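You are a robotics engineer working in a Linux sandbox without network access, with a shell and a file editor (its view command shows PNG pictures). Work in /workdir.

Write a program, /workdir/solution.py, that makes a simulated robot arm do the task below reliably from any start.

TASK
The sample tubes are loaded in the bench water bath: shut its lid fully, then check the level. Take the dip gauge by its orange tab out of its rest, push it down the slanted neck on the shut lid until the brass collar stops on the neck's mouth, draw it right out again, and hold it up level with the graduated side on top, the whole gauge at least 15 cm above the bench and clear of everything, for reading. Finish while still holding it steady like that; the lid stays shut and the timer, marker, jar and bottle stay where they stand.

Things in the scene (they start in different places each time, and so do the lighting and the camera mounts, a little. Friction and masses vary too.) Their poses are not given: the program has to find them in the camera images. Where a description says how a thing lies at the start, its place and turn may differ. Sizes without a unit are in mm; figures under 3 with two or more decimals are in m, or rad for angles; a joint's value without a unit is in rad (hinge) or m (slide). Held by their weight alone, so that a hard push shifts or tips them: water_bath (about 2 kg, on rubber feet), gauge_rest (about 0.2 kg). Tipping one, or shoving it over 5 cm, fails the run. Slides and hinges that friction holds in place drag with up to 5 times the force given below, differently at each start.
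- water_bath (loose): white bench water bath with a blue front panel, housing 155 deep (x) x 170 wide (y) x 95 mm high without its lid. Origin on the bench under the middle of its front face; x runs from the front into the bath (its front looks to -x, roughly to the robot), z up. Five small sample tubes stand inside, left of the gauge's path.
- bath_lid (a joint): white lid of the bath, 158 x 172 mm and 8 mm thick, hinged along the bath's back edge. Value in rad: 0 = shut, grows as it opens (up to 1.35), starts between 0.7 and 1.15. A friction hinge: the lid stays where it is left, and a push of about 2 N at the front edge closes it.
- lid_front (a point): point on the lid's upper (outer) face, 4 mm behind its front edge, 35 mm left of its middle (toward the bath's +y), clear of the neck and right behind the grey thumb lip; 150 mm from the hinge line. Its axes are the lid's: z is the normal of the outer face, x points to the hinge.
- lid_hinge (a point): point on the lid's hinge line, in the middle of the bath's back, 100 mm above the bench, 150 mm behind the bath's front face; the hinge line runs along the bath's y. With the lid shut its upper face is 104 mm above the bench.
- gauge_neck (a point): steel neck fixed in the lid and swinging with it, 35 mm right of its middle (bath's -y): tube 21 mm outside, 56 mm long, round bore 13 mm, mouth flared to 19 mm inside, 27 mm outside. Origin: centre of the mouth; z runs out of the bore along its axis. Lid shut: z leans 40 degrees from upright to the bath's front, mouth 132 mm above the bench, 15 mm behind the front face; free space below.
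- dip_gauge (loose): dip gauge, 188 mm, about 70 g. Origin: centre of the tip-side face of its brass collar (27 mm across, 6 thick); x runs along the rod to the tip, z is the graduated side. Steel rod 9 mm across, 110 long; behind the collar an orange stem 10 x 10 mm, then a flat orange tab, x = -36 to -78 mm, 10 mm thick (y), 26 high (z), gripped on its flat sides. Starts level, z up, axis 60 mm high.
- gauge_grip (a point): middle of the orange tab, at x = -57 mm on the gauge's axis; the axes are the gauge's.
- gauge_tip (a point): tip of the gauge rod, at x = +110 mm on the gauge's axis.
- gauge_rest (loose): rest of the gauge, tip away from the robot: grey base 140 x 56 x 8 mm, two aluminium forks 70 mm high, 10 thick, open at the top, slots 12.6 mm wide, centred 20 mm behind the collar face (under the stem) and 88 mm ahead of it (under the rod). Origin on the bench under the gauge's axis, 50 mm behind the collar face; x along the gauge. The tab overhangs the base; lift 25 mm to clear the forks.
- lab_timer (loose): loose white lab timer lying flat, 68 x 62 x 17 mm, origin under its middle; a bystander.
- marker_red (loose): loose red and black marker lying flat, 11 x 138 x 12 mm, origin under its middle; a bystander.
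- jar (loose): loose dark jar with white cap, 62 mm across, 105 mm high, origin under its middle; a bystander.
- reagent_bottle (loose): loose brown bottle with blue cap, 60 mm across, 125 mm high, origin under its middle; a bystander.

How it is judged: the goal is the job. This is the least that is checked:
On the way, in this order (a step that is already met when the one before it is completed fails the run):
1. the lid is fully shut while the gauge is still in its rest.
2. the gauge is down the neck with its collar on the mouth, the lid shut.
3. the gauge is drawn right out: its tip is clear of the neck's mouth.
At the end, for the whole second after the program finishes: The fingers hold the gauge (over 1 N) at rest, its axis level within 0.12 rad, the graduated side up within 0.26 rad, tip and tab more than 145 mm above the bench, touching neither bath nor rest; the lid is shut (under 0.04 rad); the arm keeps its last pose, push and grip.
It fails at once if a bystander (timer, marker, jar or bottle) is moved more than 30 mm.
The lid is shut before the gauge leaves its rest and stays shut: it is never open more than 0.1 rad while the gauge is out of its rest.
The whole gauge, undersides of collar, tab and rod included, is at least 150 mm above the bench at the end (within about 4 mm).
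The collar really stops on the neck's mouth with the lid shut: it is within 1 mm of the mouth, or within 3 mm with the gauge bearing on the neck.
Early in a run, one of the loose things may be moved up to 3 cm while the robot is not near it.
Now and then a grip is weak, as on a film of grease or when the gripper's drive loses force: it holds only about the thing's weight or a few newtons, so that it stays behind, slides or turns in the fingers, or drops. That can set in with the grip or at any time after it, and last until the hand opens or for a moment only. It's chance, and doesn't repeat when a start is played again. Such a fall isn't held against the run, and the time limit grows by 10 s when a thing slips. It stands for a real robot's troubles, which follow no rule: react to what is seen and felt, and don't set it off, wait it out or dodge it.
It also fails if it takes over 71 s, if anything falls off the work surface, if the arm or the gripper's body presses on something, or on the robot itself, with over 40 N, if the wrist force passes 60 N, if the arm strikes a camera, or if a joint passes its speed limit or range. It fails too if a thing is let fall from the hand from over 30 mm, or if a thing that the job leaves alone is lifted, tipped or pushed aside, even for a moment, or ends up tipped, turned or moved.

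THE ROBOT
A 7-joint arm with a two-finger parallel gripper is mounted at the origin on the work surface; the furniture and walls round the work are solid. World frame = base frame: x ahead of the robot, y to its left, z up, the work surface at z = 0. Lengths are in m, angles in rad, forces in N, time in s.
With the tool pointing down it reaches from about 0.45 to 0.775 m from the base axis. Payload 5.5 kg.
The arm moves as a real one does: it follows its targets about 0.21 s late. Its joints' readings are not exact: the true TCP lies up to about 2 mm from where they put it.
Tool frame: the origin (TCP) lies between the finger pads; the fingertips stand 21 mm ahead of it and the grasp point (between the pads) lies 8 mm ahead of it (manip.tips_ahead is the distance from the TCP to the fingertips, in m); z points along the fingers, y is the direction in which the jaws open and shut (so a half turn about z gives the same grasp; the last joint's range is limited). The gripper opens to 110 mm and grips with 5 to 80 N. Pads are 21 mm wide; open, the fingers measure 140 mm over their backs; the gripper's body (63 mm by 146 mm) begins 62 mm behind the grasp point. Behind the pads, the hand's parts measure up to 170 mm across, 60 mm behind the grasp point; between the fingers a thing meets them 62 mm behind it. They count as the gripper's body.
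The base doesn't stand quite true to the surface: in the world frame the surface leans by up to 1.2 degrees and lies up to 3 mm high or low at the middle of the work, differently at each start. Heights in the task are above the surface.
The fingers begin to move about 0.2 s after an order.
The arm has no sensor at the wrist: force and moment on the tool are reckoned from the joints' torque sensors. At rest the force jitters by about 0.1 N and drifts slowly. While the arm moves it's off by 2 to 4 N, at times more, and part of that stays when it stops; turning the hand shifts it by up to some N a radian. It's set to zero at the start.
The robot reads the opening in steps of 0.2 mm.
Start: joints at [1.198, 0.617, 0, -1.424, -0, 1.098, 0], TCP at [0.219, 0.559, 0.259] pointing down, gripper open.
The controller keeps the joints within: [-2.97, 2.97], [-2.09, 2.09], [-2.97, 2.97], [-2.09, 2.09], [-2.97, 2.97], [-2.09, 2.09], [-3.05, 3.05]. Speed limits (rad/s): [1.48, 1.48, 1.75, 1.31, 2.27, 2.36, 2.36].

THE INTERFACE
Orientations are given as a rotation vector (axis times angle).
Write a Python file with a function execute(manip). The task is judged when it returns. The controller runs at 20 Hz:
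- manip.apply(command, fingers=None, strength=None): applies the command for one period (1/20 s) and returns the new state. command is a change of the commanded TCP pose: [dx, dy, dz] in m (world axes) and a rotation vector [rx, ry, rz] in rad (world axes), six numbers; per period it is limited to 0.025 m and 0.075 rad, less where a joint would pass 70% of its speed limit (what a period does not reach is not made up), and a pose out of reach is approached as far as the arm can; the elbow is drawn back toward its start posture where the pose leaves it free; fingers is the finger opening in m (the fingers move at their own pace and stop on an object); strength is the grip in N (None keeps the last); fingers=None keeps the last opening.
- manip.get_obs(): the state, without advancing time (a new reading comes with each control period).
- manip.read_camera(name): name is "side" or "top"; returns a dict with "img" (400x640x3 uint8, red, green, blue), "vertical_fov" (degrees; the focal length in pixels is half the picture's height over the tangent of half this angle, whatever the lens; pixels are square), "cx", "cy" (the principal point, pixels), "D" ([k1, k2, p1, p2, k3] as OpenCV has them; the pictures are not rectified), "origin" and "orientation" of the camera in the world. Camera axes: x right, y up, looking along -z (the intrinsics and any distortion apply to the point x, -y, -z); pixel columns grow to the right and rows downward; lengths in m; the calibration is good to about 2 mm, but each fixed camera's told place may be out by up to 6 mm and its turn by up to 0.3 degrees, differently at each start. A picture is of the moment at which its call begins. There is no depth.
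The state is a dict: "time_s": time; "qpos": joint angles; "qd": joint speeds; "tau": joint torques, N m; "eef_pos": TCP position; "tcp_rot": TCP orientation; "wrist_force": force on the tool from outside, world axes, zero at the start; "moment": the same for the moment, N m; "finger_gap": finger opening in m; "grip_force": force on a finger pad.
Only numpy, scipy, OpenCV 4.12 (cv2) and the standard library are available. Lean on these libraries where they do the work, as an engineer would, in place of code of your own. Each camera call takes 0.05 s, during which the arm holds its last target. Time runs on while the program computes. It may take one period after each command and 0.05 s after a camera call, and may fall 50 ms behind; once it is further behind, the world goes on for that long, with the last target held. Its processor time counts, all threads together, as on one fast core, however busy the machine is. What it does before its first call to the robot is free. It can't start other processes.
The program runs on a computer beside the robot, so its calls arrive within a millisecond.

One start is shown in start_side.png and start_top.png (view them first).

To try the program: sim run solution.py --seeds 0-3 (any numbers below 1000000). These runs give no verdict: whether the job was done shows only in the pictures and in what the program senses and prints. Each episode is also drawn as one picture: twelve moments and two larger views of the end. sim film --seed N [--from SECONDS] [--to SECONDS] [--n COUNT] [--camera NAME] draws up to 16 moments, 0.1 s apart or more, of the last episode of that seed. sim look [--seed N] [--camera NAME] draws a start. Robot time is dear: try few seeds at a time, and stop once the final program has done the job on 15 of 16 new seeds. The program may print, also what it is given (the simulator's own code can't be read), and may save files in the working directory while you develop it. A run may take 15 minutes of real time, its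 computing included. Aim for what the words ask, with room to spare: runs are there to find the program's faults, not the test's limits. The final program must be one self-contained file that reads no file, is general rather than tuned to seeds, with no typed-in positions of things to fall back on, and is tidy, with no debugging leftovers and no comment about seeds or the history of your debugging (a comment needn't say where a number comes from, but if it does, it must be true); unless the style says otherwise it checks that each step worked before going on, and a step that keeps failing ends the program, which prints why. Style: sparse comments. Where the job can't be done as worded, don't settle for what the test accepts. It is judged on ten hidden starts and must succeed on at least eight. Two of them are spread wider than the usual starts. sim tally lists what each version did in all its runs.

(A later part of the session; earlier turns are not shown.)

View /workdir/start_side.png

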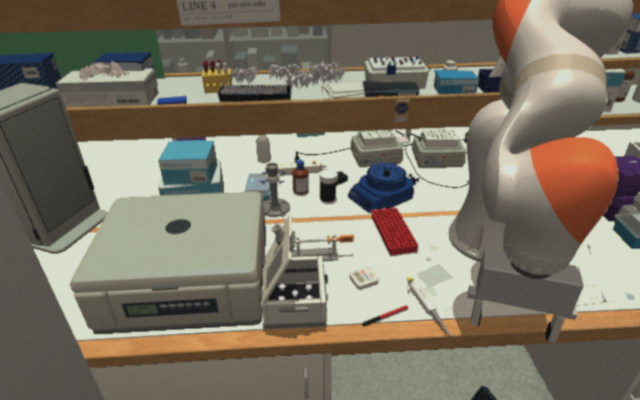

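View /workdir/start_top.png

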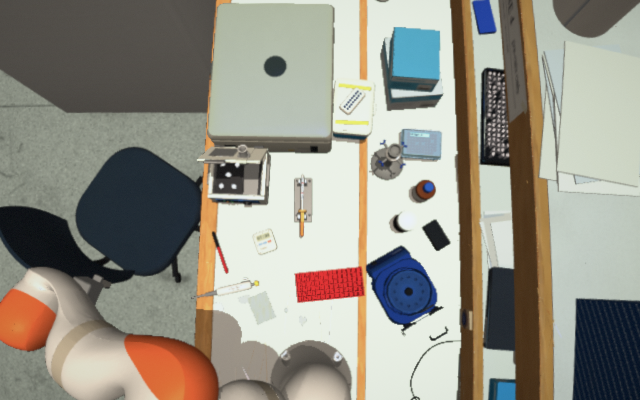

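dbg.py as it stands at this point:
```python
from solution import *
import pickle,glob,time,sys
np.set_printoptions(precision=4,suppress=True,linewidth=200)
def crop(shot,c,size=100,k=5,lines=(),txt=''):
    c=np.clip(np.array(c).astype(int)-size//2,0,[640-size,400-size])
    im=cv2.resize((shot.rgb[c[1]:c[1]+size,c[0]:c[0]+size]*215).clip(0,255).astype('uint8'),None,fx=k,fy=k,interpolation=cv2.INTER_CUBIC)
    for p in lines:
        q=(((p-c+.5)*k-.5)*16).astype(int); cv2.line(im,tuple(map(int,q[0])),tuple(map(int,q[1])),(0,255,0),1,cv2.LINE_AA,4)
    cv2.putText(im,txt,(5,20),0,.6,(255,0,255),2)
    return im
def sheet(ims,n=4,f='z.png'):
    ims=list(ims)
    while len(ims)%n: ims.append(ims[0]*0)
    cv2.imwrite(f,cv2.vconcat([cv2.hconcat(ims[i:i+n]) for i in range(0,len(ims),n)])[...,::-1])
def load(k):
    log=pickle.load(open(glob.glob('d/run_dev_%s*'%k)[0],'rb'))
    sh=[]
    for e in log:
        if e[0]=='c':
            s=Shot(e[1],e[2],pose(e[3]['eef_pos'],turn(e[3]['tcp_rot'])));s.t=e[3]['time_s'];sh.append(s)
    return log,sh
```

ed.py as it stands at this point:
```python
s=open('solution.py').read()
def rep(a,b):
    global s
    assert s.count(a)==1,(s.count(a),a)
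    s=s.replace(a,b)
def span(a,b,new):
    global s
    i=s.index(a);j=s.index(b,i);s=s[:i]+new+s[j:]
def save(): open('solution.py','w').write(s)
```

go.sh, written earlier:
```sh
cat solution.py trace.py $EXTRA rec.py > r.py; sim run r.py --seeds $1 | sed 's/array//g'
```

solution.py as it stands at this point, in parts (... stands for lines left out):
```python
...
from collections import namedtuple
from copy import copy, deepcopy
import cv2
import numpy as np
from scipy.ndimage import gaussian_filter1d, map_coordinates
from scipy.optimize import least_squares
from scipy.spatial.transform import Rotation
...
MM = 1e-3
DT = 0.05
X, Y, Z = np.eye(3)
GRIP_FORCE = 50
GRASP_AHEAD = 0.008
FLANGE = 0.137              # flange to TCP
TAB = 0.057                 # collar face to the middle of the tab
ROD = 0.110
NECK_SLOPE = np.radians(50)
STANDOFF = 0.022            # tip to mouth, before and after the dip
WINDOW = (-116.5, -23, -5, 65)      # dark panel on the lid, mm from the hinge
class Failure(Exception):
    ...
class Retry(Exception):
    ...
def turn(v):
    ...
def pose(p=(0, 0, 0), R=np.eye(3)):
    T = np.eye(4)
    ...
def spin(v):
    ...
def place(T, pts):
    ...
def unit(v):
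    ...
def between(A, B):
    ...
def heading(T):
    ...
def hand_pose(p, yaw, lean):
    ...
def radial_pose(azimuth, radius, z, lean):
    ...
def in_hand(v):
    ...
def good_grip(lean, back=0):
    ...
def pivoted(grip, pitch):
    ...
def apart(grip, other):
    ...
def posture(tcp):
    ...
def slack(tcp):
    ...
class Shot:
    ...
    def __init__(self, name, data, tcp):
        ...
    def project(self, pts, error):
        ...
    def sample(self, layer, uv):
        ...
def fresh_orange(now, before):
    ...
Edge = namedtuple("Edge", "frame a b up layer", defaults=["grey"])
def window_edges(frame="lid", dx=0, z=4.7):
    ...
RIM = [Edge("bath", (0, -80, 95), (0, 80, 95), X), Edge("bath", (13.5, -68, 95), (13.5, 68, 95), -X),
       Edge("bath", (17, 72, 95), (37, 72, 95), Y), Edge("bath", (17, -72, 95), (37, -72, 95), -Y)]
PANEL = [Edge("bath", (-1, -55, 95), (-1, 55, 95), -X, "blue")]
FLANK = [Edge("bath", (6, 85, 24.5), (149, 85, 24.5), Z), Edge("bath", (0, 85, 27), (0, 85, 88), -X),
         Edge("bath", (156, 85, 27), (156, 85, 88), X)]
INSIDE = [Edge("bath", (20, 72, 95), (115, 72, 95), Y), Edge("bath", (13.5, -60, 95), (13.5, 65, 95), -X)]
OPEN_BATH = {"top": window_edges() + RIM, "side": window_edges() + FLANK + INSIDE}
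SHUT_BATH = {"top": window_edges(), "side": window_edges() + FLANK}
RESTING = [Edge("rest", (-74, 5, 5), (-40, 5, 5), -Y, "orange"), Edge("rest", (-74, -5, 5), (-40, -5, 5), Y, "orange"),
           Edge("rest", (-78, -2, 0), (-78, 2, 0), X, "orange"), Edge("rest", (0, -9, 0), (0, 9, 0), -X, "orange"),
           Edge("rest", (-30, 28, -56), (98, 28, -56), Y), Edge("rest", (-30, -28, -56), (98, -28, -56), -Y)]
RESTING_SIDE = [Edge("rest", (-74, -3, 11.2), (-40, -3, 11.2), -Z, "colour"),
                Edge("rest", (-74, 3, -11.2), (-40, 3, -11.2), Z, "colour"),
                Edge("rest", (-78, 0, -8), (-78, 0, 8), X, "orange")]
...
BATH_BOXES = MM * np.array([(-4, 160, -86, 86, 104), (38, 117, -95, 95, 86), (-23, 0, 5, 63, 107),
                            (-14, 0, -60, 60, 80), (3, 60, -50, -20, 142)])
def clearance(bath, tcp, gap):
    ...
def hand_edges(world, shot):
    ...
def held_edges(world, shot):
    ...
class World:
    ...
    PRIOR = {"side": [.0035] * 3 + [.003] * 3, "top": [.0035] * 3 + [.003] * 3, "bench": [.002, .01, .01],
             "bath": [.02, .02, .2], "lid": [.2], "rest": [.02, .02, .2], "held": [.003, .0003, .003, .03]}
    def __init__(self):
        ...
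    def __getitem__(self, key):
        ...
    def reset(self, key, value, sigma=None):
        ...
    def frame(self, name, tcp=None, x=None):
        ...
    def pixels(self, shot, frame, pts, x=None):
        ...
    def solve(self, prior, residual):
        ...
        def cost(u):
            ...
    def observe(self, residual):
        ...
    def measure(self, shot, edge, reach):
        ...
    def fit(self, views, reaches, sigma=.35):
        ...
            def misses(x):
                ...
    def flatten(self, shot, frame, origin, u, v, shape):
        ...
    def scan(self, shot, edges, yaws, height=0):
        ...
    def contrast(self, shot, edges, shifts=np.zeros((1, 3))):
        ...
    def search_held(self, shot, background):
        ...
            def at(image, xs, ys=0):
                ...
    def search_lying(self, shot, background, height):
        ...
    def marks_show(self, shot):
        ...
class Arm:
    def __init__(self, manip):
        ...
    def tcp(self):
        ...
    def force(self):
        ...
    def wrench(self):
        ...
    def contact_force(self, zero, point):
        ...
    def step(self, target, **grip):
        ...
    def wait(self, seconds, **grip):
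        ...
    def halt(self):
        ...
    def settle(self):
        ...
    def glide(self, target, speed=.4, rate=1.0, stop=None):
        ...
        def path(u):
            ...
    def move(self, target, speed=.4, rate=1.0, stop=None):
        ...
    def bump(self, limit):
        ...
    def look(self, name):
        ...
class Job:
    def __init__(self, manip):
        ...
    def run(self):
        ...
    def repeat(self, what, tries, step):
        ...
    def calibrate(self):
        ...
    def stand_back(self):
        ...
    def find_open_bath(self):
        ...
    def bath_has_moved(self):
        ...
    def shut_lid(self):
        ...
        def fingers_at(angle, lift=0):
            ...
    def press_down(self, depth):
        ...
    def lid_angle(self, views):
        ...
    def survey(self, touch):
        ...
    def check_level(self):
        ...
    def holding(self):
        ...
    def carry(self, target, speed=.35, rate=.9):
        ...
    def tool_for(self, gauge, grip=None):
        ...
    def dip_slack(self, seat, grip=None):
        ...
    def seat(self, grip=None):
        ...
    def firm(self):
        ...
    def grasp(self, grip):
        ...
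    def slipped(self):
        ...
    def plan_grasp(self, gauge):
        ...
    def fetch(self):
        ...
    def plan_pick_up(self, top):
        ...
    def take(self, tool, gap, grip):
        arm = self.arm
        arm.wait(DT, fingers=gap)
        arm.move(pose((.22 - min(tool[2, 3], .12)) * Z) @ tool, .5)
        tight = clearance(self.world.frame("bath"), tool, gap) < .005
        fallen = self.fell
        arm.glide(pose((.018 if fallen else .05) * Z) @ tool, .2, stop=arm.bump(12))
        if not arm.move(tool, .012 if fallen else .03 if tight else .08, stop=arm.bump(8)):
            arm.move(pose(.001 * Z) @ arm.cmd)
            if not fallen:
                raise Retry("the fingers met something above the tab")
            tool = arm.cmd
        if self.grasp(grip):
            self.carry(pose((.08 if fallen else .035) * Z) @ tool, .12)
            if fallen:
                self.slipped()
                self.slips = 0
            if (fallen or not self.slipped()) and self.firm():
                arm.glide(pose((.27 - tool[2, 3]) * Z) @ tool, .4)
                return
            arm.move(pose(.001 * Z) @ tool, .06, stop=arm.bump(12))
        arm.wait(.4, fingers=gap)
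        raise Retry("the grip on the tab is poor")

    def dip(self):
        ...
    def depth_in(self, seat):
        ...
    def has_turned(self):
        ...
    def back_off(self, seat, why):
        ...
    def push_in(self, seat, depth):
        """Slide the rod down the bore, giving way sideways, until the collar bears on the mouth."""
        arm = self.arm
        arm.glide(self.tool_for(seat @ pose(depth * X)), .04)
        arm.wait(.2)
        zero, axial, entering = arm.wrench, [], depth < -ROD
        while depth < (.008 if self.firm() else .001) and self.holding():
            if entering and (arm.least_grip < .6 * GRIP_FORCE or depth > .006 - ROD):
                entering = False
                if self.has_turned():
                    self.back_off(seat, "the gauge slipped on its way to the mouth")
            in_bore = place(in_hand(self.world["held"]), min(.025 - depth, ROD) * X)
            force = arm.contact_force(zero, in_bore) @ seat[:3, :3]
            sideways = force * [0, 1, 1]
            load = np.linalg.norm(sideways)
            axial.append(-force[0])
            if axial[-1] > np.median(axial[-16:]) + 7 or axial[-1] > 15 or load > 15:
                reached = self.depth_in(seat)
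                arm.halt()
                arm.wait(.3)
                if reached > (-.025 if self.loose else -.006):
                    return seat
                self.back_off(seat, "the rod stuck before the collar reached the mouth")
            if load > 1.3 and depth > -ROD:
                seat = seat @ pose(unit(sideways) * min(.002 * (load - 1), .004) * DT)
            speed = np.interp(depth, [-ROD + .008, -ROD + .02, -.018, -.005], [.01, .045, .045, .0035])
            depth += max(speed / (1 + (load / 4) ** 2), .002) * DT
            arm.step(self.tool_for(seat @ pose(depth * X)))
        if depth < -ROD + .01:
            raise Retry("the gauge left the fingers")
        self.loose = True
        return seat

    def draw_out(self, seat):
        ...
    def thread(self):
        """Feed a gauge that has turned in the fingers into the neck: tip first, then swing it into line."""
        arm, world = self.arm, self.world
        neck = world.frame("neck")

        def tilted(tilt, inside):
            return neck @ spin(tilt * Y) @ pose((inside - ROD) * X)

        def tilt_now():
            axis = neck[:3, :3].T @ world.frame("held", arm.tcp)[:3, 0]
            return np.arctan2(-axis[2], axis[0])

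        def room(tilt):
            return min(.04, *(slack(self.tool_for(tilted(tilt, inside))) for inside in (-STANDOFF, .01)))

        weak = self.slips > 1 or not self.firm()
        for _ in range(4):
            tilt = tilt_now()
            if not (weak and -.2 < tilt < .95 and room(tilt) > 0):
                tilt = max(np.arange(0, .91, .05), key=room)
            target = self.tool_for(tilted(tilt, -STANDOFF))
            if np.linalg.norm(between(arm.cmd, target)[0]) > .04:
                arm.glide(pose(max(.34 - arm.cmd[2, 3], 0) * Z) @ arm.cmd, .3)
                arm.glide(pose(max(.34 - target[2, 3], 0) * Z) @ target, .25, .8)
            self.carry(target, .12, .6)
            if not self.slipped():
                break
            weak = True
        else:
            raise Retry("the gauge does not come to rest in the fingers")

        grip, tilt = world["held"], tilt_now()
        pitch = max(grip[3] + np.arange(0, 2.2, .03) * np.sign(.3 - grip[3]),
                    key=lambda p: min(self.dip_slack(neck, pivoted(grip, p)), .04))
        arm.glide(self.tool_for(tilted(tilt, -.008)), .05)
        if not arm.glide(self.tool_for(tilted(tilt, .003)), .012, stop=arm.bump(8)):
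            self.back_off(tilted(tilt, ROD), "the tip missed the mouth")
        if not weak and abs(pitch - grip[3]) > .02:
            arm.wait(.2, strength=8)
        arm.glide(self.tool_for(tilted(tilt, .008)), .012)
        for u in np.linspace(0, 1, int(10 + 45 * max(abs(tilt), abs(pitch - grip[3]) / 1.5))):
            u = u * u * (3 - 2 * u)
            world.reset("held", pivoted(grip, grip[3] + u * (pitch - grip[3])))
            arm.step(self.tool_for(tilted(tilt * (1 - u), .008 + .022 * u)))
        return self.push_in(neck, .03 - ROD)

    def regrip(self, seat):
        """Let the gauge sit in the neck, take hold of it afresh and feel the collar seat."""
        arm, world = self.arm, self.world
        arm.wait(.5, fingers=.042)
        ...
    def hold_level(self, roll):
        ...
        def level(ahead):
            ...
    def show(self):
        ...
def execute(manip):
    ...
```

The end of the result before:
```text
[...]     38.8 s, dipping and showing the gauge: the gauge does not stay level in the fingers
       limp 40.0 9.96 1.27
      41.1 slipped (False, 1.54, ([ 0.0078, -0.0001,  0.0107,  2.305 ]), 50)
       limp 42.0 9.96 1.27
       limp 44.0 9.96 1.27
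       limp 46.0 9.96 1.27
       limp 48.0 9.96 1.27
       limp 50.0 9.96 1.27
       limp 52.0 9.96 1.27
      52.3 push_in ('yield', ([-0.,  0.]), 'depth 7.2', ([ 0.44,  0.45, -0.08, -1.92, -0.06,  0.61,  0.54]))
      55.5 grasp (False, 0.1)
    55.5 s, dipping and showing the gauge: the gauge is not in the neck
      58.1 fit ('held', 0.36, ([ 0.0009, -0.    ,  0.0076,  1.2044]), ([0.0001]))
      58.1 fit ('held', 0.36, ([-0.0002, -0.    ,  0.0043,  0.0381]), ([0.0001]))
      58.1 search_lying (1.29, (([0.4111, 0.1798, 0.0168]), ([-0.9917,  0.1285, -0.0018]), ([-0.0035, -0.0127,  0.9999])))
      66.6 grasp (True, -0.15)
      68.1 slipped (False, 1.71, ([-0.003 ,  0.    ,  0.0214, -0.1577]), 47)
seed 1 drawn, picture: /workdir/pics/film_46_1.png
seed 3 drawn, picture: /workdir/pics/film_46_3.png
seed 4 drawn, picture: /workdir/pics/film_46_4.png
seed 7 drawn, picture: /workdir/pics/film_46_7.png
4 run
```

```bash
cd /workdir; cat > t17.py <<'E'
from dbg import *
w=World();ims=[]
log,sh=load('32588')
for s in sh:
    if 36<s.t<50: ims.append(crop(s,w.pixels(s,'hand',np.array([[0,0,.07]]))[0],120,4,txt='%.1f'%s.t))
sheet(ims)
E
ls -la d/run_dev_32588*; sim film --seed 7 --from 41 --to 48.5 --n 12 --camera side
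```

```text
-rw-r--r-- 1 agent agent 12728116 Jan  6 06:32 d/run_dev_32588.pkl
picture: /workdir/pics/part_1_7.png
```

View /workdir/pics/part_1_7.png

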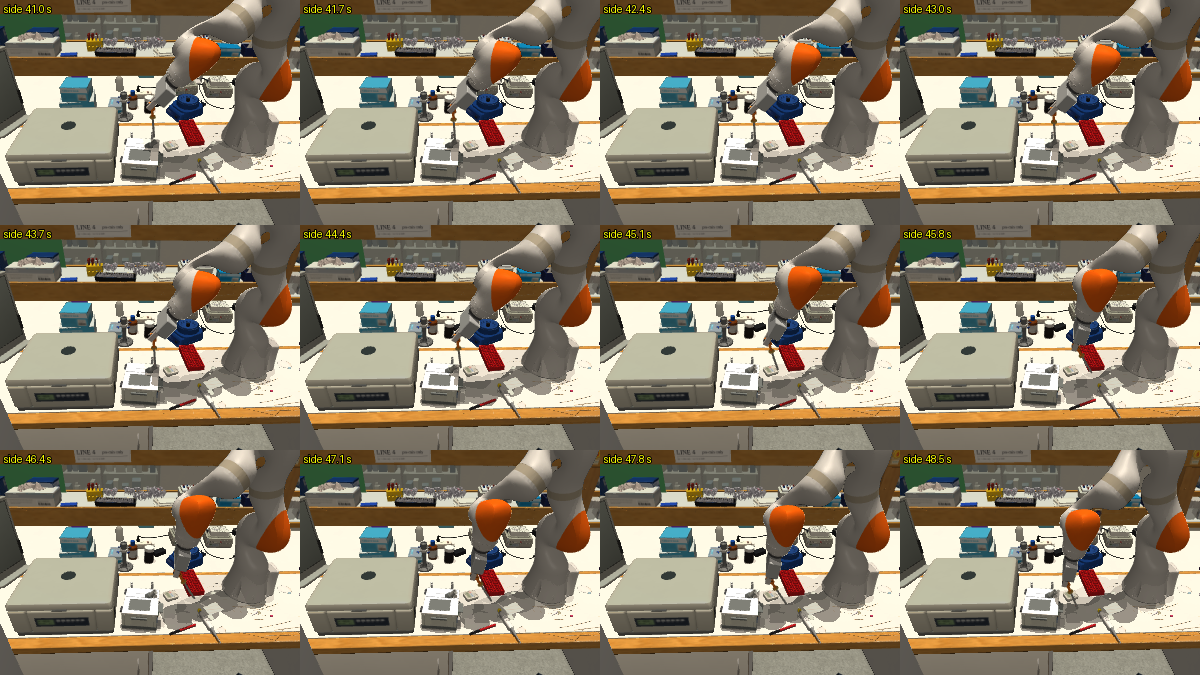

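```bash
cd /workdir; cat > e6.py <<'E'
from ed import *
span("        weak = self.slips > 1 or not self.firm()","        grip, tilt = world",'''        weak = self.slips > 1 or not self.firm()
        if not self.holding():
            raise Retry("the gauge left the fingers")
        for _ in range(5):
            tilt = tilt_now()
            if not (weak and -.2 < tilt < .7 and room(tilt) > 0):
                tilt = max(np.arange(0, .71, .05), key=room)
                if weak or room(tilt) < 0:
                    # A hanging gauge is dragged a little along with the hand: end by leaning it forward.
                    above = neck[:3, 3] - .035 * unit(neck[:3, 0] * [1, 1, 0]) + .225 * Z
                    arm.wait(DT, strength=GRIP_FORCE if weak else 5)
                    arm.glide(pose(max(above[2] - arm.cmd[2, 3], 0) * Z) @ arm.cmd, .3)
                    arm.glide(hand_pose(above, heading(neck), -.55))
                    self.carry(hand_pose(above, heading(neck), -.1))
                    arm.wait(.3, strength=GRIP_FORCE)
                    self.slipped()
                    weak = weak and -.2 < tilt_now() < .7
                    continue
            target = self.tool_for(tilted(tilt, -STANDOFF))
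            if max(np.linalg.norm(between(arm.cmd, target), axis=1) / [.07, .3]) > 1:
                arm.glide(pose(max(.34 - arm.cmd[2, 3], 0) * Z) @ arm.cmd, .3)
                arm.glide(pose(max(.34 - target[2, 3], 0) * Z) @ target, .25, .8)
            self.carry(target, .12, .6)
            if not self.slipped():
                break
            weak = True
        else:
            raise Retry("the gauge does not come to rest in the fingers")

''')
rep('''        return self.push_in(neck, .03 - ROD)''','''        arm.wait(.3)
        if apart(world.search_held(arm.look("side"), self.backdrop["side"])[1], world["held"]) > .045:
            self.slips = 2
            self.slipped()
            raise Retry("the tip slid out of the mouth")
        return self.push_in(neck, .03 - ROD)''')
rep('''            self.slips = 2
            self.slipped()
''','''            self.slipped()
            self.slips = 2
''')
save()
E
python3 e6.py
cat > inj.json <<'E'
{"32588":["show",1.2,99,"limp",0.009965],"34750":["dip",0.3,99,"limp",0.009968],"31919":["show",1.0,0.8,"limp",0.00997],"32383":["show",1.2,99,"limp",0.009968]}
E
EXTRA=inj.py sh go.sh 2,7,8,10 | grep -v -e "fit ('[br]" -e press_down -e plan_grasp -e "  limp"
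```

```text
seed 2: ran (57.57 s, 0.52 s of it while the program computed)
  peaks (forces smoothed over 0.04 s; joint_speed as a share of its limit): {'wrist_N': 20.77, 'joint_speed': 0.63}
  printed:
    scenario ['show', 1.0, 0.8, 'limp', 0.00997]
      16.0 lid_angle 0.0036
      21.1 grasp (True, 0.1)
      22.0 fit ('held', 0.45, ([-0.0008, -0.    ,  0.0079,  0.0998]), ([0.0001]))
      22.0 slipped (False, 1.5, ([-0.0008, -0.    ,  0.0079,  0.0998]), 50)
      24.8 slipped (False, 1.72, ([-0.0002,  0.    ,  0.0081,  0.0996]), 50)
      32.9 push_in ('yield', ([-0.2414, -1.0751]), 'depth 0.8', ([ 0.25,  1.09,  0.09, -0.95,  0.11,  1.85,  0.24]))
      inject 35.6
      36.5 slipped (True, 1.74, ([0.0006, 0.    , 0.0119, 0.8626]), 1)
    36.5 s, dipping and showing the gauge: the gauge does not stay level in the fingers
      37.6 slipped (False, 1.88, ([ 0.0001, -0.    ,  0.0117,  0.8703]), 50)
      46.5 push_in ('yield', ([ 0., -0.]), 'depth 1.8', ([ 0.36,  0.61,  0.01, -1.65,  0.01,  0.88,  0.29]))
      49.4 grasp (True, 0.1)
      51.9 push_in ('yield', ([0.0983, 0.1716]), 'depth -0.8', ([ 0.25,  1.09,  0.09, -0.95,  0.11,  1.85,  0.24]))
      55.5 slipped (False, 1.54, ([-0.0001,  0.0001,  0.0091,  0.1002]), 50)
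      56.0 slipped (False, 1.57, ([-0.0002,  0.0001,  0.0097,  0.0927]), 50)
      56.1 lid_angle 0.0023
      56.1 run DONE
    log /workdir/d/run_dev_31919.pkl t 56.2667
seed 7: ran (70.91 s, 0.71 s of it while the program computed)
  peaks (forces smoothed over 0.04 s; joint_speed as a share of its limit): {'wrist_N': 15.93, 'joint_speed': 0.63}
  printed:
    scenario ['show', 1.2, 99, 'limp', 0.009965]
      16.5 lid_angle -0.005
      21.4 grasp (True, 0.1)
      22.4 slipped (False, 1.81, ([0.0001, 0.    , 0.0083, 0.1038]), 50)
      25.1 slipped (True, 1.3, ([0.0007, 0.    , 0.01  , 0.2692]), 50)
      26.1 slipped (False, 1.47, ([0.0014, 0.    , 0.0103, 0.263 ]), 50)
      34.0 push_in ('yield', ([0., 0.]), 'depth -0.6', ([ 0.17,  0.86,  0.1 , -1.32,  0.14,  1.53,  0.32]))
      35.9 grasp (True, 0.1)
      38.2 push_in ('yield', ([ 0.0138, -0.1335]), 'depth -0.9', ([ 0.15,  0.97,  0.12, -1.21,  0.16,  1.7 ,  0.32]))
      inject 41.1
      41.9 slipped (True, 1.04, ([0.0039, 0.    , 0.018 , 0.9265]), 50)
      43.8 slipped (True, 1.34, ([ 0.0121, -0.    ,  0.0079,  2.0877]), 50)
    43.8 s, dipping and showing the gauge: the gauge does not stay level in the fingers
      48.1 slipped (True, 1.29, ([0.0074, 0.    , 0.0213, 1.1922]), 50)
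      49.0 slipped (False, 1.47, ([0.0075, 0.    , 0.0211, 1.1919]), 50)
      59.7 push_in ('yield', ([-0.,  0.]), 'depth 7.3', ([ 0.42,  0.44, -0.04, -1.93, -0.11,  0.6 ,  0.58]))
      62.9 grasp (True, 0.1)
      65.3 push_in ('yield', ([-0.,  0.]), 'depth -0.9', ([ 0.15,  0.96,  0.12, -1.21,  0.16,  1.7 ,  0.32]))
      68.9 slipped (False, 1.37, ([-0.0005,  0.    ,  0.0083,  0.0964]), 50)
      69.4 slipped (False, 1.37, ([-0.0007,  0.    ,  0.0086,  0.0937]), 50)
      69.5 lid_angle -0.004
      69.5 run DONE
    log /workdir/d/run_dev_32588.pkl t 69.6083
seed 8: ran (67.51 s, 0.46 s of it while the program computed)
  peaks (forces smoothed over 0.04 s; joint_speed as a share of its limit): {'wrist_N': 18.81, 'joint_speed': 0.69}
  printed:
    scenario ['show', 1.2, 99, 'limp', 0.009968]
      17.1 lid_angle -0.003
      22.3 grasp (True, 0.1)
      23.2 slipped (False, 1.63, ([-0.    ,  0.    ,  0.0083,  0.0926]), 50)
      26.0 slipped (False, 1.68, ([0.0008, 0.    , 0.0084, 0.1024]), 50)
      33.7 push_in ('yield', ([-0.1985,  0.7081]), 'depth -0.3', ([ 0.26,  0.91,  0.14, -1.34,  0.19,  1.61,  0.38]))
      inject 36.6
      37.3 slipped (True, 1.34, ([ 0.0022, -0.    ,  0.0115,  1.0486]), 50)
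      40.0 slipped (True, 1.52, ([ 0.0054, -0.    ,  0.0101,  1.8013]), 50)
    40.0 s, dipping and showing the gauge: the gauge does not stay level in the fingers
      45.1 slipped (False, 1.44, ([ 0.004 , -0.    ,  0.0102,  1.7923]), 50)
      47.2 slipped (False, 1.62, ([0.0037, 0.    , 0.0104, 1.7891]), 50)
      56.4 push_in ('yield', ([-0.,  0.]), 'depth 0.4', ([ 0.56,  0.43, -0.02, -1.95, -0.09,  0.67,  0.66]))
      59.5 grasp (True, 0.1)
      61.8 push_in ('yield', ([ 0.037 , -0.1273]), 'depth -0.8', ([ 0.26,  0.91,  0.14, -1.34,  0.2 ,  1.61,  0.38]))
      65.5 slipped (False, 1.62, ([-0.0004, -0.    ,  0.0076,  0.0855]), 50)
      66.0 slipped (False, 1.65, ([-0.0008, -0.    ,  0.0074,  0.0807]), 50)
      66.1 lid_angle -0.000
      66.1 run DONE
    log /workdir/d/run_dev_32383.pkl t 66.2083
seed 10: ran (54.08 s, 0.62 s of it while the program computed)
  peaks (forces smoothed over 0.04 s; joint_speed as a share of its limit): {'wrist_N': 22.36, 'joint_speed': 0.63}
  printed:
    scenario ['dip', 0.3, 99, 'limp', 0.009968]
      17.7 lid_angle -0.012
      23.0 grasp (True, 0.1)
      24.0 slipped (False, 1.14, ([-0.0007,  0.    ,  0.0081,  0.1155]), 50)
      inject 25.0
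      27.2 slipped (True, 1.03, ([-0.0046,  0.    ,  0.0214,  1.2296]), 50)
      30.1 slipped (True, 1.31, ([ 0.0031, -0.    ,  0.0211,  1.3968]), 50)
      31.1 slipped (False, 1.72, ([0.0023, 0.    , 0.0216, 1.3989]), 50)
      42.2 push_in ('yield', ([-1.4314, -3.9138]), 'depth 7.4', ([-0.41,  0.42, -0.01, -1.96,  0.04,  0.73, -0.56]))
      45.2 grasp (True, 0.1)
      47.6 push_in ('yield', ([-0.0012,  0.0328]), 'depth -0.8', ([-0.18,  0.89, -0.13, -1.39, -0.18,  1.6 , -0.34]))
      51.2 slipped (True, 1.58, ([0.0008, 0.    , 0.0086, 0.0362]), 50)
      52.0 slipped (False, 1.72, ([0.0004, 0.    , 0.0087, 0.0354]), 50)
      52.6 slipped (False, 1.71, ([0.0004, 0.    , 0.0087, 0.0349]), 50)
      52.6 lid_angle 0.0056
      52.6 run DONE
    log /workdir/d/run_dev_34750.pkl t 52.775
seed 2 drawn, picture: /workdir/pics/film_50_2.png
seed 7 drawn, picture: /workdir/pics/film_50_7.png
seed 8 drawn, picture: /workdir/pics/film_50_8.png
seed 10 drawn, picture: /workdir/pics/film_50_10.png
4 run
```

```bash
cd /workdir; cat > e7.py <<'E'
from ed import *
rep("(.008 if self.firm() else .001)","(.008 if self.firm() and not self.loose else .002)")
save()
E
python3 e7.py; sed -n '/^class Arm/,$p' solution.py; awk 'length>120' solution.py; python3 -m pyflakes solution.py
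```

```text
class Arm:
    def __init__(self, manip):
        self.manip = manip
        self.obs = manip.get_obs()
        self.cmd = self.tcp
        self.jitter = []
        self.least_grip = 0.0
        self.open = True

    @property
    def tcp(self):
        return pose(self.obs["eef_pos"], turn(self.obs["tcp_rot"]))

    @property
    def force(self):
        return np.asarray(self.obs["wrist_force"])

    @property
    def wrench(self):
        """Force and moment in tool axes, the moment about the flange."""
        return (np.array([self.force, self.obs["moment"]]) @ self.tcp[:3, :3]).ravel()

    def contact_force(self, zero, point):
        """Force at a point of the tool frame, weighted against the noise that free moves have shown."""
        noise = np.cov(self.jitter, rowvar=False) + np.diag([.1] * 3 + [.015] * 3) ** 2
        lever = np.r_[np.eye(3), np.cross(np.eye(3), point + FLANGE * Z)]
        weighted = np.linalg.solve(noise, lever).T
        return self.tcp[:3, :3] @ np.linalg.solve(weighted @ lever, weighted @ (self.wrench - zero))

    def step(self, target, **grip):
        self.obs = self.manip.apply(np.concatenate(between(self.cmd, target)), **grip)
        self.cmd = target
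        self.open = grip.get("fingers", self.open) > 0
        self.least_grip = min(self.least_grip, self.obs["grip_force"])

    def wait(self, seconds, **grip):
        for _ in range(max(1, round(seconds / DT))):
            self.step(self.cmd, **grip)

    def halt(self):
        """Take back the part of the command that the lagging arm has not carried out yet."""
        self.step(self.tcp)

    def settle(self):
        for i in range(24):
            before = self.tcp
            self.wait(DT)
            shift, twist = map(np.linalg.norm, between(before, self.tcp))
            if i >= 3 and shift < .00015 and twist < .0006:
                break

    def glide(self, target, speed=.4, rate=1.0, stop=None):
        """Eased move at the given peak speeds, curving round the base if long; False if stop() cut it short."""
        start = self.cmd
        shift, twist = between(start, target)
        swing = np.arctan2(target[1, 3], target[0, 3]) - np.arctan2(start[1, 3], start[0, 3])
        swing *= abs(swing) > .2
        straight, remaining = between(start, spin(-swing * Z) @ target)

        def path(u):
            u = u * u * (3 - 2 * u)
            return spin(u * swing * Z) @ pose(start[:3, 3] + u * straight, turn(u * remaining) @ start[:3, :3])

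        joint_rates = abs(np.diff([posture(path(u)) for u in np.linspace(0, 1, 11)], axis=0)).max(0) * 10
        seconds = max(1.5 * np.linalg.norm(shift) / speed, 1.5 * np.linalg.norm(twist) / rate, .2,
                      *(joint_rates / [.9, .78, 1.45]))
        felt = []
        for u in np.linspace(0, 1, int(seconds / DT) + 2)[1:]:
            self.step(path(u))
            felt.append(self.wrench)
            if len(felt) > 3 and np.linalg.norm(remaining[:2]) < .05:
                self.jitter.append(felt[-1] - felt[-4])
            if stop and stop():
                self.halt()
                return False
        return True

    def move(self, target, speed=.4, rate=1.0, stop=None):
        """Glide, come to rest, and make up what the controller's limits left undone."""
        for _ in range(3):
            if not self.glide(target, speed, rate, stop):
                return False
            self.settle()
            shift, twist = map(np.linalg.norm, between(self.tcp, target))
            if shift < .0008 and twist < .004:
                return True
            self.cmd, speed, rate = self.tcp, speed / 2, rate / 2
        if shift > .004 or twist > .04:
            raise Failure("the arm cannot reach a pose that the job needs")
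        return True

    def bump(self, limit):
        """A stop condition: the force has changed by more than limit."""
        zero = self.force
        return lambda: np.linalg.norm(self.force - zero) > limit

    def look(self, name):
        self.obs = self.manip.get_obs()
        return Shot(name, self.manip.read_camera(name), self.tcp)


# ---------------------------------------------------------------- the job

class Job:
    def __init__(self, manip):
        self.arm, self.world = Arm(manip), World()
        self.calibrated = None
        self.backdrop = {}      # pictures of the bench without the arm
        self.slips = 0          # checks in a row that found the gauge moved in the fingers
        self.loose = False      # the grip has slipped and is to be renewed
        self.dipped = False
        self.fell = False
        self.rest = None        # where the rest was last seen

    def run(self):
        self.calibrate()
        self.calibrated = self.world
        self.repeat("shutting the lid", 4, self.shut_lid)
        self.repeat("dipping and showing the gauge", 5, self.check_level)

    def repeat(self, what, tries, step):
        for _ in range(tries):
            try:
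                return step()
            except Retry as why:
                print(f"{self.arm.obs['time_s']:.1f} s, {what}: {why}")
        raise Failure(f"{what} failed {tries} times")

    def calibrate(self):
        """Tie the top camera to the arm by showing it the hand on both sides of the work."""
        self.arm.wait(DT, fingers=0, strength=GRIP_FORCE)
        shares = []
        for azimuth in (0.1, 0.8):
            self.arm.move(radial_pose(azimuth, .68, .34, 1.1), speed=.55, rate=1.2)
            top = self.arm.look("top")
            shares.append(self.world.fit([(top, hand_edges(self.world, top))], (5, 3, 1.5), sigma=.5))
        if max(shares) < .4:
            raise Failure("the hand is not recognised in the top picture")

    def stand_back(self):
        arm = self.arm
        if heading(arm.cmd) < .7 or np.hypot(*arm.cmd[:2, 3]) < .55:
            arm.move(radial_pose(.8, .57, .33, 0), speed=.5)
        return arm.look("side"), arm.look("top")

    # ---- lid

    def find_open_bath(self):
        world = self.world
        side, top = self.stand_back()
        yaws = np.arange(-.72, .73, .04)
        score, where = world.scan(top, RIM + PANEL, yaws)
        shut_score, shut_where = world.scan(top, window_edges("bath", 150, 104) + PANEL, yaws)
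        options = []
        for where in (where, shut_where):
            world.reset("bath", where)
            for angle in np.arange(0, 1.36, .03):
                world.reset("lid", angle)
                options.append((world.contrast(top, window_edges() + PANEL)[0], angle, *where))
        _, angle, *where = max(options)
        world.reset("bath", where)
        world.reset("lid", angle)
        model = OPEN_BATH if angle > .5 else SHUT_BATH
        if max(score, shut_score) < .5 or world.fit([(s, model[s.name]) for s in (side, top)], (5, 3, 1.5)) < .3:
            raise Retry("the bath is not recognised")

    def bath_has_moved(self):
        grid = np.arange(-.032, .033, .004)
        shifts = np.array([(x, y, 0) for x in grid for y in grid])
        score = self.world.contrast(self.arm.look("side"), OPEN_BATH["side"], shifts)
        return score.max() > score[np.linalg.norm(shifts, axis=1) < .007].max() + .1

    def shut_lid(self):
        self.world = deepcopy(self.calibrated)
        arm, world = self.arm, self.world
        self.find_open_bath()
        bath, opening, tips = world.frame("bath"), world["lid"][0], arm.manip.tips_ahead

        def fingers_at(angle, lift=0):
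            # Sliding toward the hinge makes friction press the bath down instead of tipping it.
            radius = np.interp(angle, [0, max(opening, .1)], [.126, .141])
            corner = place(bath @ pose([.15, 0, .1], turn(angle * Y)), [-radius, .035, .004])
            return hand_pose(corner + .0105 * bath[:3, 0] + (tips + lift) * Z, heading(bath), 0)

        first = fingers_at(opening + .16)
        hover = pose(max(.31 - first[2, 3], .02) * Z) @ first
        arm.move(hover)
        if opening > .5 and self.bath_has_moved():
            raise Retry("the bath was moved")
        pushed = arm.glide(first, .15, stop=arm.bump(12))
        blocked, last = arm.bump(28), .085
        n = int(20 + 35 * opening)
        for u in np.arange(1, n + 1) / n:
            pushed = pushed and not blocked()
            if pushed:
                arm.step(fingers_at(last + (opening + .16 - last) * (1 + np.cos(np.pi * u)) / 2))
        touch = self.press_down(.022) if pushed else None
        if touch is None:
            arm.halt()
        arm.glide(pose(max(.25 - arm.cmd[2, 3], .06) * Z) @ arm.cmd, .3)
        if touch is None:
            raise Retry("the lid did not come down on its seat as expected")
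        self.survey(place(touch, tips * Z))

    def press_down(self, depth):
        """Creep down until the force rises sharply; returns the tool pose at that touch."""
        arm, forces = self.arm, []
        for _ in range(int(depth / (.0045 * DT))):
            arm.step(pose(-.0045 * DT * Z) @ arm.cmd)
            forces.append(arm.force[2])
            if len(forces) > 3 and forces[-1] > np.median(forces[-14:]) + 6:
                touch = arm.tcp
                arm.halt()
                return touch
        return None

    def lid_angle(self, views):
        """The lid's opening if it is nearly shut, else None."""
        trial = deepcopy(self.world)
        trial.reset("lid", 0, [.05])
        return trial["lid"][0] if trial.fit(views, (3, 1.5)) > .35 else None

    def survey(self, touch):
        """See that the lid is shut, and locate it closely, the fingers' touch giving its height."""
        world = self.world
        side, top = self.stand_back()
        views = [(s, SHUT_BATH[s.name]) for s in (side, top)]
        score, where = world.scan(top, window_edges("bath", 150, 104) + PANEL, world["bath"][2] + np.arange(-5, 6) * .04)
        world.reset("bath", where)
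        angle = self.lid_angle(views)
        if score < .5 or angle is None or angle > .04:
            raise Retry("the lid is not seen shut")
        world.reset("lid", 0, [.001])
        world.observe(lambda x: (place(np.linalg.inv(world.frame("lid", x=x)), touch)[2:] - .004) / .0007)
        world.fit(views, (3, 1.5))
        self.backdrop = {"side": side, "top": top}

    # ---- gauge

    def check_level(self):
        if not self.holding():
            self.fetch()
        if self.loose or not self.dipped:
            self.dip()
        self.show()

    def holding(self):
        return .006 < self.arm.obs["finger_gap"] < .03 and not self.arm.open

    def carry(self, target, speed=.35, rate=.9):
        if not self.arm.move(target, speed, rate, stop=lambda: not self.holding()):
            raise Retry("the gauge left the fingers")

    def tool_for(self, gauge, grip=None):
        return gauge @ np.linalg.inv(in_hand(self.world["held"] if grip is None else grip))

    def dip_slack(self, seat, grip=None):
        return min(slack(self.tool_for(seat @ pose(-out * X), grip)) for out in (0, ROD + STANDOFF))

    def seat(self, grip=None):
        """Pose of the seated gauge, rolled about its axis only if the wrist needs that."""
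        neck, bath = self.world.frame("neck"), self.world.frame("bath")
        options = [neck @ spin(s * roll * X) for roll in np.arange(0, 1.6, .25) for s in (1, -1)]
        return max(options, key=lambda seat: min(self.dip_slack(seat, grip), .03,
                                                 5 * clearance(bath, self.tool_for(seat, grip), .03)))

    def firm(self):
        return self.holding() and self.arm.obs["grip_force"] > .6 * GRIP_FORCE

    def grasp(self, grip):
        self.arm.wait(.45, fingers=0, strength=GRIP_FORCE)
        self.world.reset("held", grip)
        self.loose, self.slips = False, 0
        return self.firm()

    def slipped(self):
        """Measure the gauge in the hand; True if it is not where it was."""
        world = self.world
        if not self.holding():
            raise Retry("the gauge left the fingers")
        side, known = self.arm.look("side"), world["held"]
        self.arm.least_grip = self.arm.obs["grip_force"]
        score, found = world.search_held(side, self.backdrop["side"])
        if score < .25:
            self.loose = True
            raise Retry("the gauge is not seen in the hand")
        if apart(found, known) > .007:
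            world.reset("held", found)
        else:
            world.reset("held", known, [.002, .0003, .001, .015])
        world.fit([(side, held_edges(world, side))], (2, 1.2), sigma=.45)
        moved = apart(world["held"], known) > .01
        self.slips = self.slips + 1 if moved else 0
        return moved

    def plan_grasp(self, gauge):
        """Grip and finger gap that leave room in the joints, here and at the neck, and round the bath."""
        neck, bath, options = self.world.frame("neck"), self.world.frame("bath"), []
        for lean in np.arange(-.3, .21, .02):
            for back in (0, .009, -.006):
                grip = good_grip(lean, back)
                tool = self.tool_for(gauge, grip)
                joints = min(slack(tool) / .02, slack(pose(.03 * Z) @ tool) / .02,
                             (self.dip_slack(neck, grip) + .08) / .16, 1)
                for gap in (.032, .022, .016):
                    room = min(joints, clearance(bath, tool, gap) / .008)
                    options.append((room - .2 * abs(lean - .1) - 8 * abs(back) + 12 * gap, gap, grip))
        return max(options, key=lambda option: option[0])[1:]

    def fetch(self):
        arm, world = self.arm, self.world
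        if not arm.open:
            arm.wait(DT, fingers=.022)
        if arm.cmd[2, 3] < .25:
            arm.glide(pose((.25 - arm.cmd[2, 3]) * Z) @ arm.cmd)
        side, top = self.stand_back()
        self.backdrop["side"] = side
        score, where = world.scan(top, RESTING, np.arange(-1.1, 1.11, .04), .06)
        in_place = self.rest is None or (abs(where - self.rest) < [.035, .035, .35]).all()
        world.reset("rest", where)
        if score > .62 and in_place and world.fit([(top, RESTING)], (2.5, 1.5)) > .5:
            self.rest, self.fell = where, False
            world.fit([(side, RESTING_SIDE)], (3, 1.5), sigma=.5)
            gauge = world.frame("rest")
            gap, grip = self.plan_grasp(gauge)
            self.take(self.tool_for(gauge, grip), gap, grip)
        else:
            self.fell = True
            self.take(*self.plan_pick_up(top))

    def plan_pick_up(self, top):
        """Tool pose, finger gap and grip for a gauge that has fallen and lies on its side."""
        world = self.world
        bath, floor = world.frame("bath"), 0
        score, gauge = world.search_lying(top, self.backdrop["top"], .012)
        if score > .7:
            x, y, _ = place(np.linalg.inv(bath) @ gauge, -TAB * X)
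            if 0 < x < .175 and abs(y) < .1:
                floor = .104
                score, gauge = world.search_lying(top, self.backdrop["top"], floor + .012)
        if score < .7:
            raise Retry("the gauge is not seen in its rest or on the bench")
        options = []
        for lean in np.arange(-.6, .61, .05):
            for roll in (0, .15, -.15, .3, -.3):
                lowest = .013 * np.cos(lean) + .0105 * abs(np.sin(lean)) + .028 * abs(roll)
                grip = good_grip(lean) + np.r_[(lowest - .009) * np.array([np.sin(lean), 0, np.cos(lean)]), 0]
                tool = self.tool_for(gauge @ spin(roll * X), grip)
                room = min(slack(tool) / .02, slack(pose(.04 * Z) @ tool) / .02, clearance(bath, tool, .042) / .002, 1)
                options.append((room - .3 * abs(lean - .1) - abs(roll), tool, .042, grip))
        room, *plan = max(options, key=lambda option: option[0])
        if room < -.5:
            raise Failure("the gauge has fallen where the hand cannot get at it")
        return plan

    def take(self, tool, gap, grip):
        arm = self.arm
        arm.wait(DT, fingers=gap)
        arm.move(pose((.22 - min(tool[2, 3], .12)) * Z) @ tool, .5)
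        tight = clearance(self.world.frame("bath"), tool, gap) < .005
        fallen = self.fell
        arm.glide(pose((.018 if fallen else .05) * Z) @ tool, .2, stop=arm.bump(12))
        if not arm.move(tool, .012 if fallen else .03 if tight else .08, stop=arm.bump(8)):
            arm.move(pose(.001 * Z) @ arm.cmd)
            if not fallen:
                raise Retry("the fingers met something above the tab")
            tool = arm.cmd
        if self.grasp(grip):
            self.carry(pose((.08 if fallen else .035) * Z) @ tool, .12)
            if fallen:
                self.slipped()
                self.slips = 0
            if (fallen or not self.slipped()) and self.firm():
                arm.glide(pose((.27 - tool[2, 3]) * Z) @ tool, .4)
                return
            arm.move(pose(.001 * Z) @ tool, .06, stop=arm.bump(12))
        arm.wait(.4, fingers=gap)
        raise Retry("the grip on the tab is poor")

    def dip(self):
        if not self.loose:
            self.carry(self.tool_for(self.seat() @ pose(-(ROD + STANDOFF) * X)))
            self.loose = self.slipped() or not self.firm()
        seat = self.thread() if self.loose else self.push_in(self.seat(), -ROD - .009)
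        for _ in range(3):
            if self.loose or not self.firm():
                seat = self.regrip(seat)
            if not self.loose:
                self.dipped = True
                if self.draw_out(seat):
                    return
                self.loose = True
                seat = self.push_in(seat, min(self.depth_in(seat), -.002))
        raise Failure("the gauge keeps slipping in the neck")

    def depth_in(self, seat):
        """Place of the collar along the bore, 0 when it is on the mouth."""
        return (np.linalg.inv(seat) @ self.world.frame("held", self.arm.tcp))[0, 3]

    def has_turned(self):
        """A quick look for a turn that would put the tip beside the mouth."""
        if self.arm.least_grip < .6 * GRIP_FORCE:
            return True
        _, found = self.world.search_held(self.arm.look("side"), self.backdrop["side"])
        return apart(found, self.world["held"]) > .0075

    def back_off(self, seat, why):
        self.arm.move(self.tool_for(seat @ pose(-(ROD + STANDOFF) * X)), .08)
        raise Retry(why)

    def push_in(self, seat, depth):
        """Slide the rod down the bore, giving way sideways, until the collar bears on the mouth."""
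        arm = self.arm
        arm.glide(self.tool_for(seat @ pose(depth * X)), .04)
        arm.wait(.2)
        zero, axial, entering = arm.wrench, [], depth < -ROD
        while depth < (.008 if self.firm() and not self.loose else .002) and self.holding():
            if entering and (arm.least_grip < .6 * GRIP_FORCE or depth > .006 - ROD):
                entering = False
                if self.has_turned():
                    self.back_off(seat, "the gauge slipped on its way to the mouth")
            in_bore = place(in_hand(self.world["held"]), min(.025 - depth, ROD) * X)
            force = arm.contact_force(zero, in_bore) @ seat[:3, :3]
            sideways = force * [0, 1, 1]
            load = np.linalg.norm(sideways)
            axial.append(-force[0])
            if axial[-1] > np.median(axial[-16:]) + 7 or axial[-1] > 15 or load > 15:
                reached = self.depth_in(seat)
                arm.halt()
                arm.wait(.3)
                if reached > (-.025 if self.loose else -.006):
                    return seat
                self.back_off(seat, "the rod stuck before the collar reached the mouth")
            if load > 1.3 and depth > -ROD:
                seat = seat @ pose(unit(sideways) * min(.002 * (load - 1), .004) * DT)
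            speed = np.interp(depth, [-ROD + .008, -ROD + .02, -.018, -.005], [.01, .045, .045, .0035])
            depth += max(speed / (1 + (load / 4) ** 2), .002) * DT
            arm.step(self.tool_for(seat @ pose(depth * X)))
        if depth < -ROD + .01:
            raise Retry("the gauge left the fingers")
        self.loose = True
        return seat

    def draw_out(self, seat):
        """Draw the gauge out along the bore; False if the grip gives while the rod is still well inside."""
        out = self.tool_for(seat @ pose(-(ROD + STANDOFF) * X))
        return self.arm.glide(out, .12, stop=lambda: not self.firm() and self.depth_in(seat) > -.07)

    def thread(self):
        """Feed a gauge that has turned in the fingers into the neck: tip first, then swing it into line."""
        arm, world = self.arm, self.world
        neck = world.frame("neck")

        def tilted(tilt, inside):
            return neck @ spin(tilt * Y) @ pose((inside - ROD) * X)

        def tilt_now():
            axis = neck[:3, :3].T @ world.frame("held", arm.tcp)[:3, 0]
            return np.arctan2(-axis[2], axis[0])

        def room(tilt):
            return min(.04, *(slack(self.tool_for(tilted(tilt, inside))) for inside in (-STANDOFF, .01)))

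        weak = self.slips > 1 or not self.firm()
        if not self.holding():
            raise Retry("the gauge left the fingers")
        for _ in range(5):
            tilt = tilt_now()
            if not (weak and -.2 < tilt < .7 and room(tilt) > 0):
                tilt = max(np.arange(0, .71, .05), key=room)
                if weak or room(tilt) < 0:
                    # A hanging gauge is dragged a little along with the hand: end by leaning it forward.
                    above = neck[:3, 3] - .035 * unit(neck[:3, 0] * [1, 1, 0]) + .225 * Z
                    arm.wait(DT, strength=GRIP_FORCE if weak else 5)
                    arm.glide(pose(max(above[2] - arm.cmd[2, 3], 0) * Z) @ arm.cmd, .3)
                    arm.glide(hand_pose(above, heading(neck), -.55))
                    self.carry(hand_pose(above, heading(neck), -.1))
                    arm.wait(.3, strength=GRIP_FORCE)
                    self.slipped()
                    weak = weak and -.2 < tilt_now() < .7
                    continue
            target = self.tool_for(tilted(tilt, -STANDOFF))
            if max(np.linalg.norm(between(arm.cmd, target), axis=1) / [.07, .3]) > 1:
                arm.glide(pose(max(.34 - arm.cmd[2, 3], 0) * Z) @ arm.cmd, .3)
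                arm.glide(pose(max(.34 - target[2, 3], 0) * Z) @ target, .25, .8)
            self.carry(target, .12, .6)
            if not self.slipped():
                break
            weak = True
        else:
            raise Retry("the gauge does not come to rest in the fingers")

        grip, tilt = world["held"], tilt_now()
        pitch = max(grip[3] + np.arange(0, 2.2, .03) * np.sign(.3 - grip[3]),
                    key=lambda p: min(self.dip_slack(neck, pivoted(grip, p)), .04))
        arm.glide(self.tool_for(tilted(tilt, -.008)), .05)
        if not arm.glide(self.tool_for(tilted(tilt, .003)), .012, stop=arm.bump(8)):
            self.back_off(tilted(tilt, ROD), "the tip missed the mouth")
        if not weak and abs(pitch - grip[3]) > .02:
            arm.wait(.2, strength=8)
        arm.glide(self.tool_for(tilted(tilt, .008)), .012)
        for u in np.linspace(0, 1, int(10 + 45 * max(abs(tilt), abs(pitch - grip[3]) / 1.5))):
            u = u * u * (3 - 2 * u)
            world.reset("held", pivoted(grip, grip[3] + u * (pitch - grip[3])))
            arm.step(self.tool_for(tilted(tilt * (1 - u), .008 + .022 * u)))
        arm.wait(.3)
        if apart(world.search_held(arm.look("side"), self.backdrop["side"])[1], world["held"]) > .045:
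            self.slipped()
            self.slips = 2
            raise Retry("the tip slid out of the mouth")
        return self.push_in(neck, .03 - ROD)

    def regrip(self, seat):
        """Let the gauge sit in the neck, take hold of it afresh and feel the collar seat."""
        arm, world = self.arm, self.world
        arm.wait(.5, fingers=.042)
        neck = world.frame("neck")
        grip = max((good_grip(lean) for lean in np.arange(.1, .5, .05)), key=lambda g: min(self.dip_slack(neck, g), .1))
        seat = seat @ pose(-.001 * X)
        if not arm.move(self.tool_for(seat, grip), .12, .8, stop=arm.bump(12)):
            raise Retry("the fingers met something beside the tab")
        firm = self.grasp(grip)
        if not self.holding():
            raise Retry("the gauge is not in the neck")
        self.loose = not firm
        return self.push_in(seat @ pose(.001 * X), -.005) if firm else seat

    def hold_level(self, roll):
        """Bring the gauge level over the bench, rolled about its axis; False if it will not stay so."""
        arm, world = self.arm, self.world
        neck = world.frame("neck")
        facing = turn(heading(neck) * Z)

        def level(ahead):
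            where = [neck[0, 3], .1 - .08 * roll if roll else neck[1, 3], height] + ahead * facing[:, 0]
            return self.tool_for(pose(where, facing @ turn(roll * X)))

        for _ in range(3):
            height = .26 if world["held"][3] < .5 and not roll else .34
            self.carry(level(max(np.arange(-.04, .3, .02), key=lambda ahead: min(slack(level(ahead)), .15))))
            moved = self.slipped()
            if self.slips > 1 or not self.firm():
                break
            if not moved and abs(world.frame("held", arm.tcp)[2, 0]) < .05:
                before = world["held"]
                arm.wait(.5)
                steady = arm.least_grip > .6 * GRIP_FORCE
                if not self.slipped() and steady and apart(before, world["held"]) < .004:
                    return True
                self.slips += 1
        return False

    def show(self):
        """Hold the gauge up for reading, the graduated side on top."""
        arm = self.arm
        by_edges = arm.obs["finger_gap"] > .018
        for roll in (np.pi / 2, -np.pi / 2) if by_edges else (0,):
            if roll < 0:
                arm.glide(hand_pose([.52, .1, .34], 0, 0))
            if not self.hold_level(roll):
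                self.loose = True
                raise Retry("the gauge does not stay level in the fingers")
            if not self.fell or self.world.marks_show(arm.look("top" if by_edges else "side")):
                break
        else:
            raise Failure("the graduated side cannot be brought to the top")
        if (self.lid_angle([(arm.look("side"), SHUT_BATH["side"])]) or 0) > .035:
            self.dipped = False
            raise Retry("the lid has come up")


def execute(manip):
    try:
        Job(manip).run()
    except Failure as why:
        print("Stopped:", why)
        score, where = world.scan(top, window_edges("bath", 150, 104) + PANEL, world["bath"][2] + np.arange(-5, 6) * .04)
```

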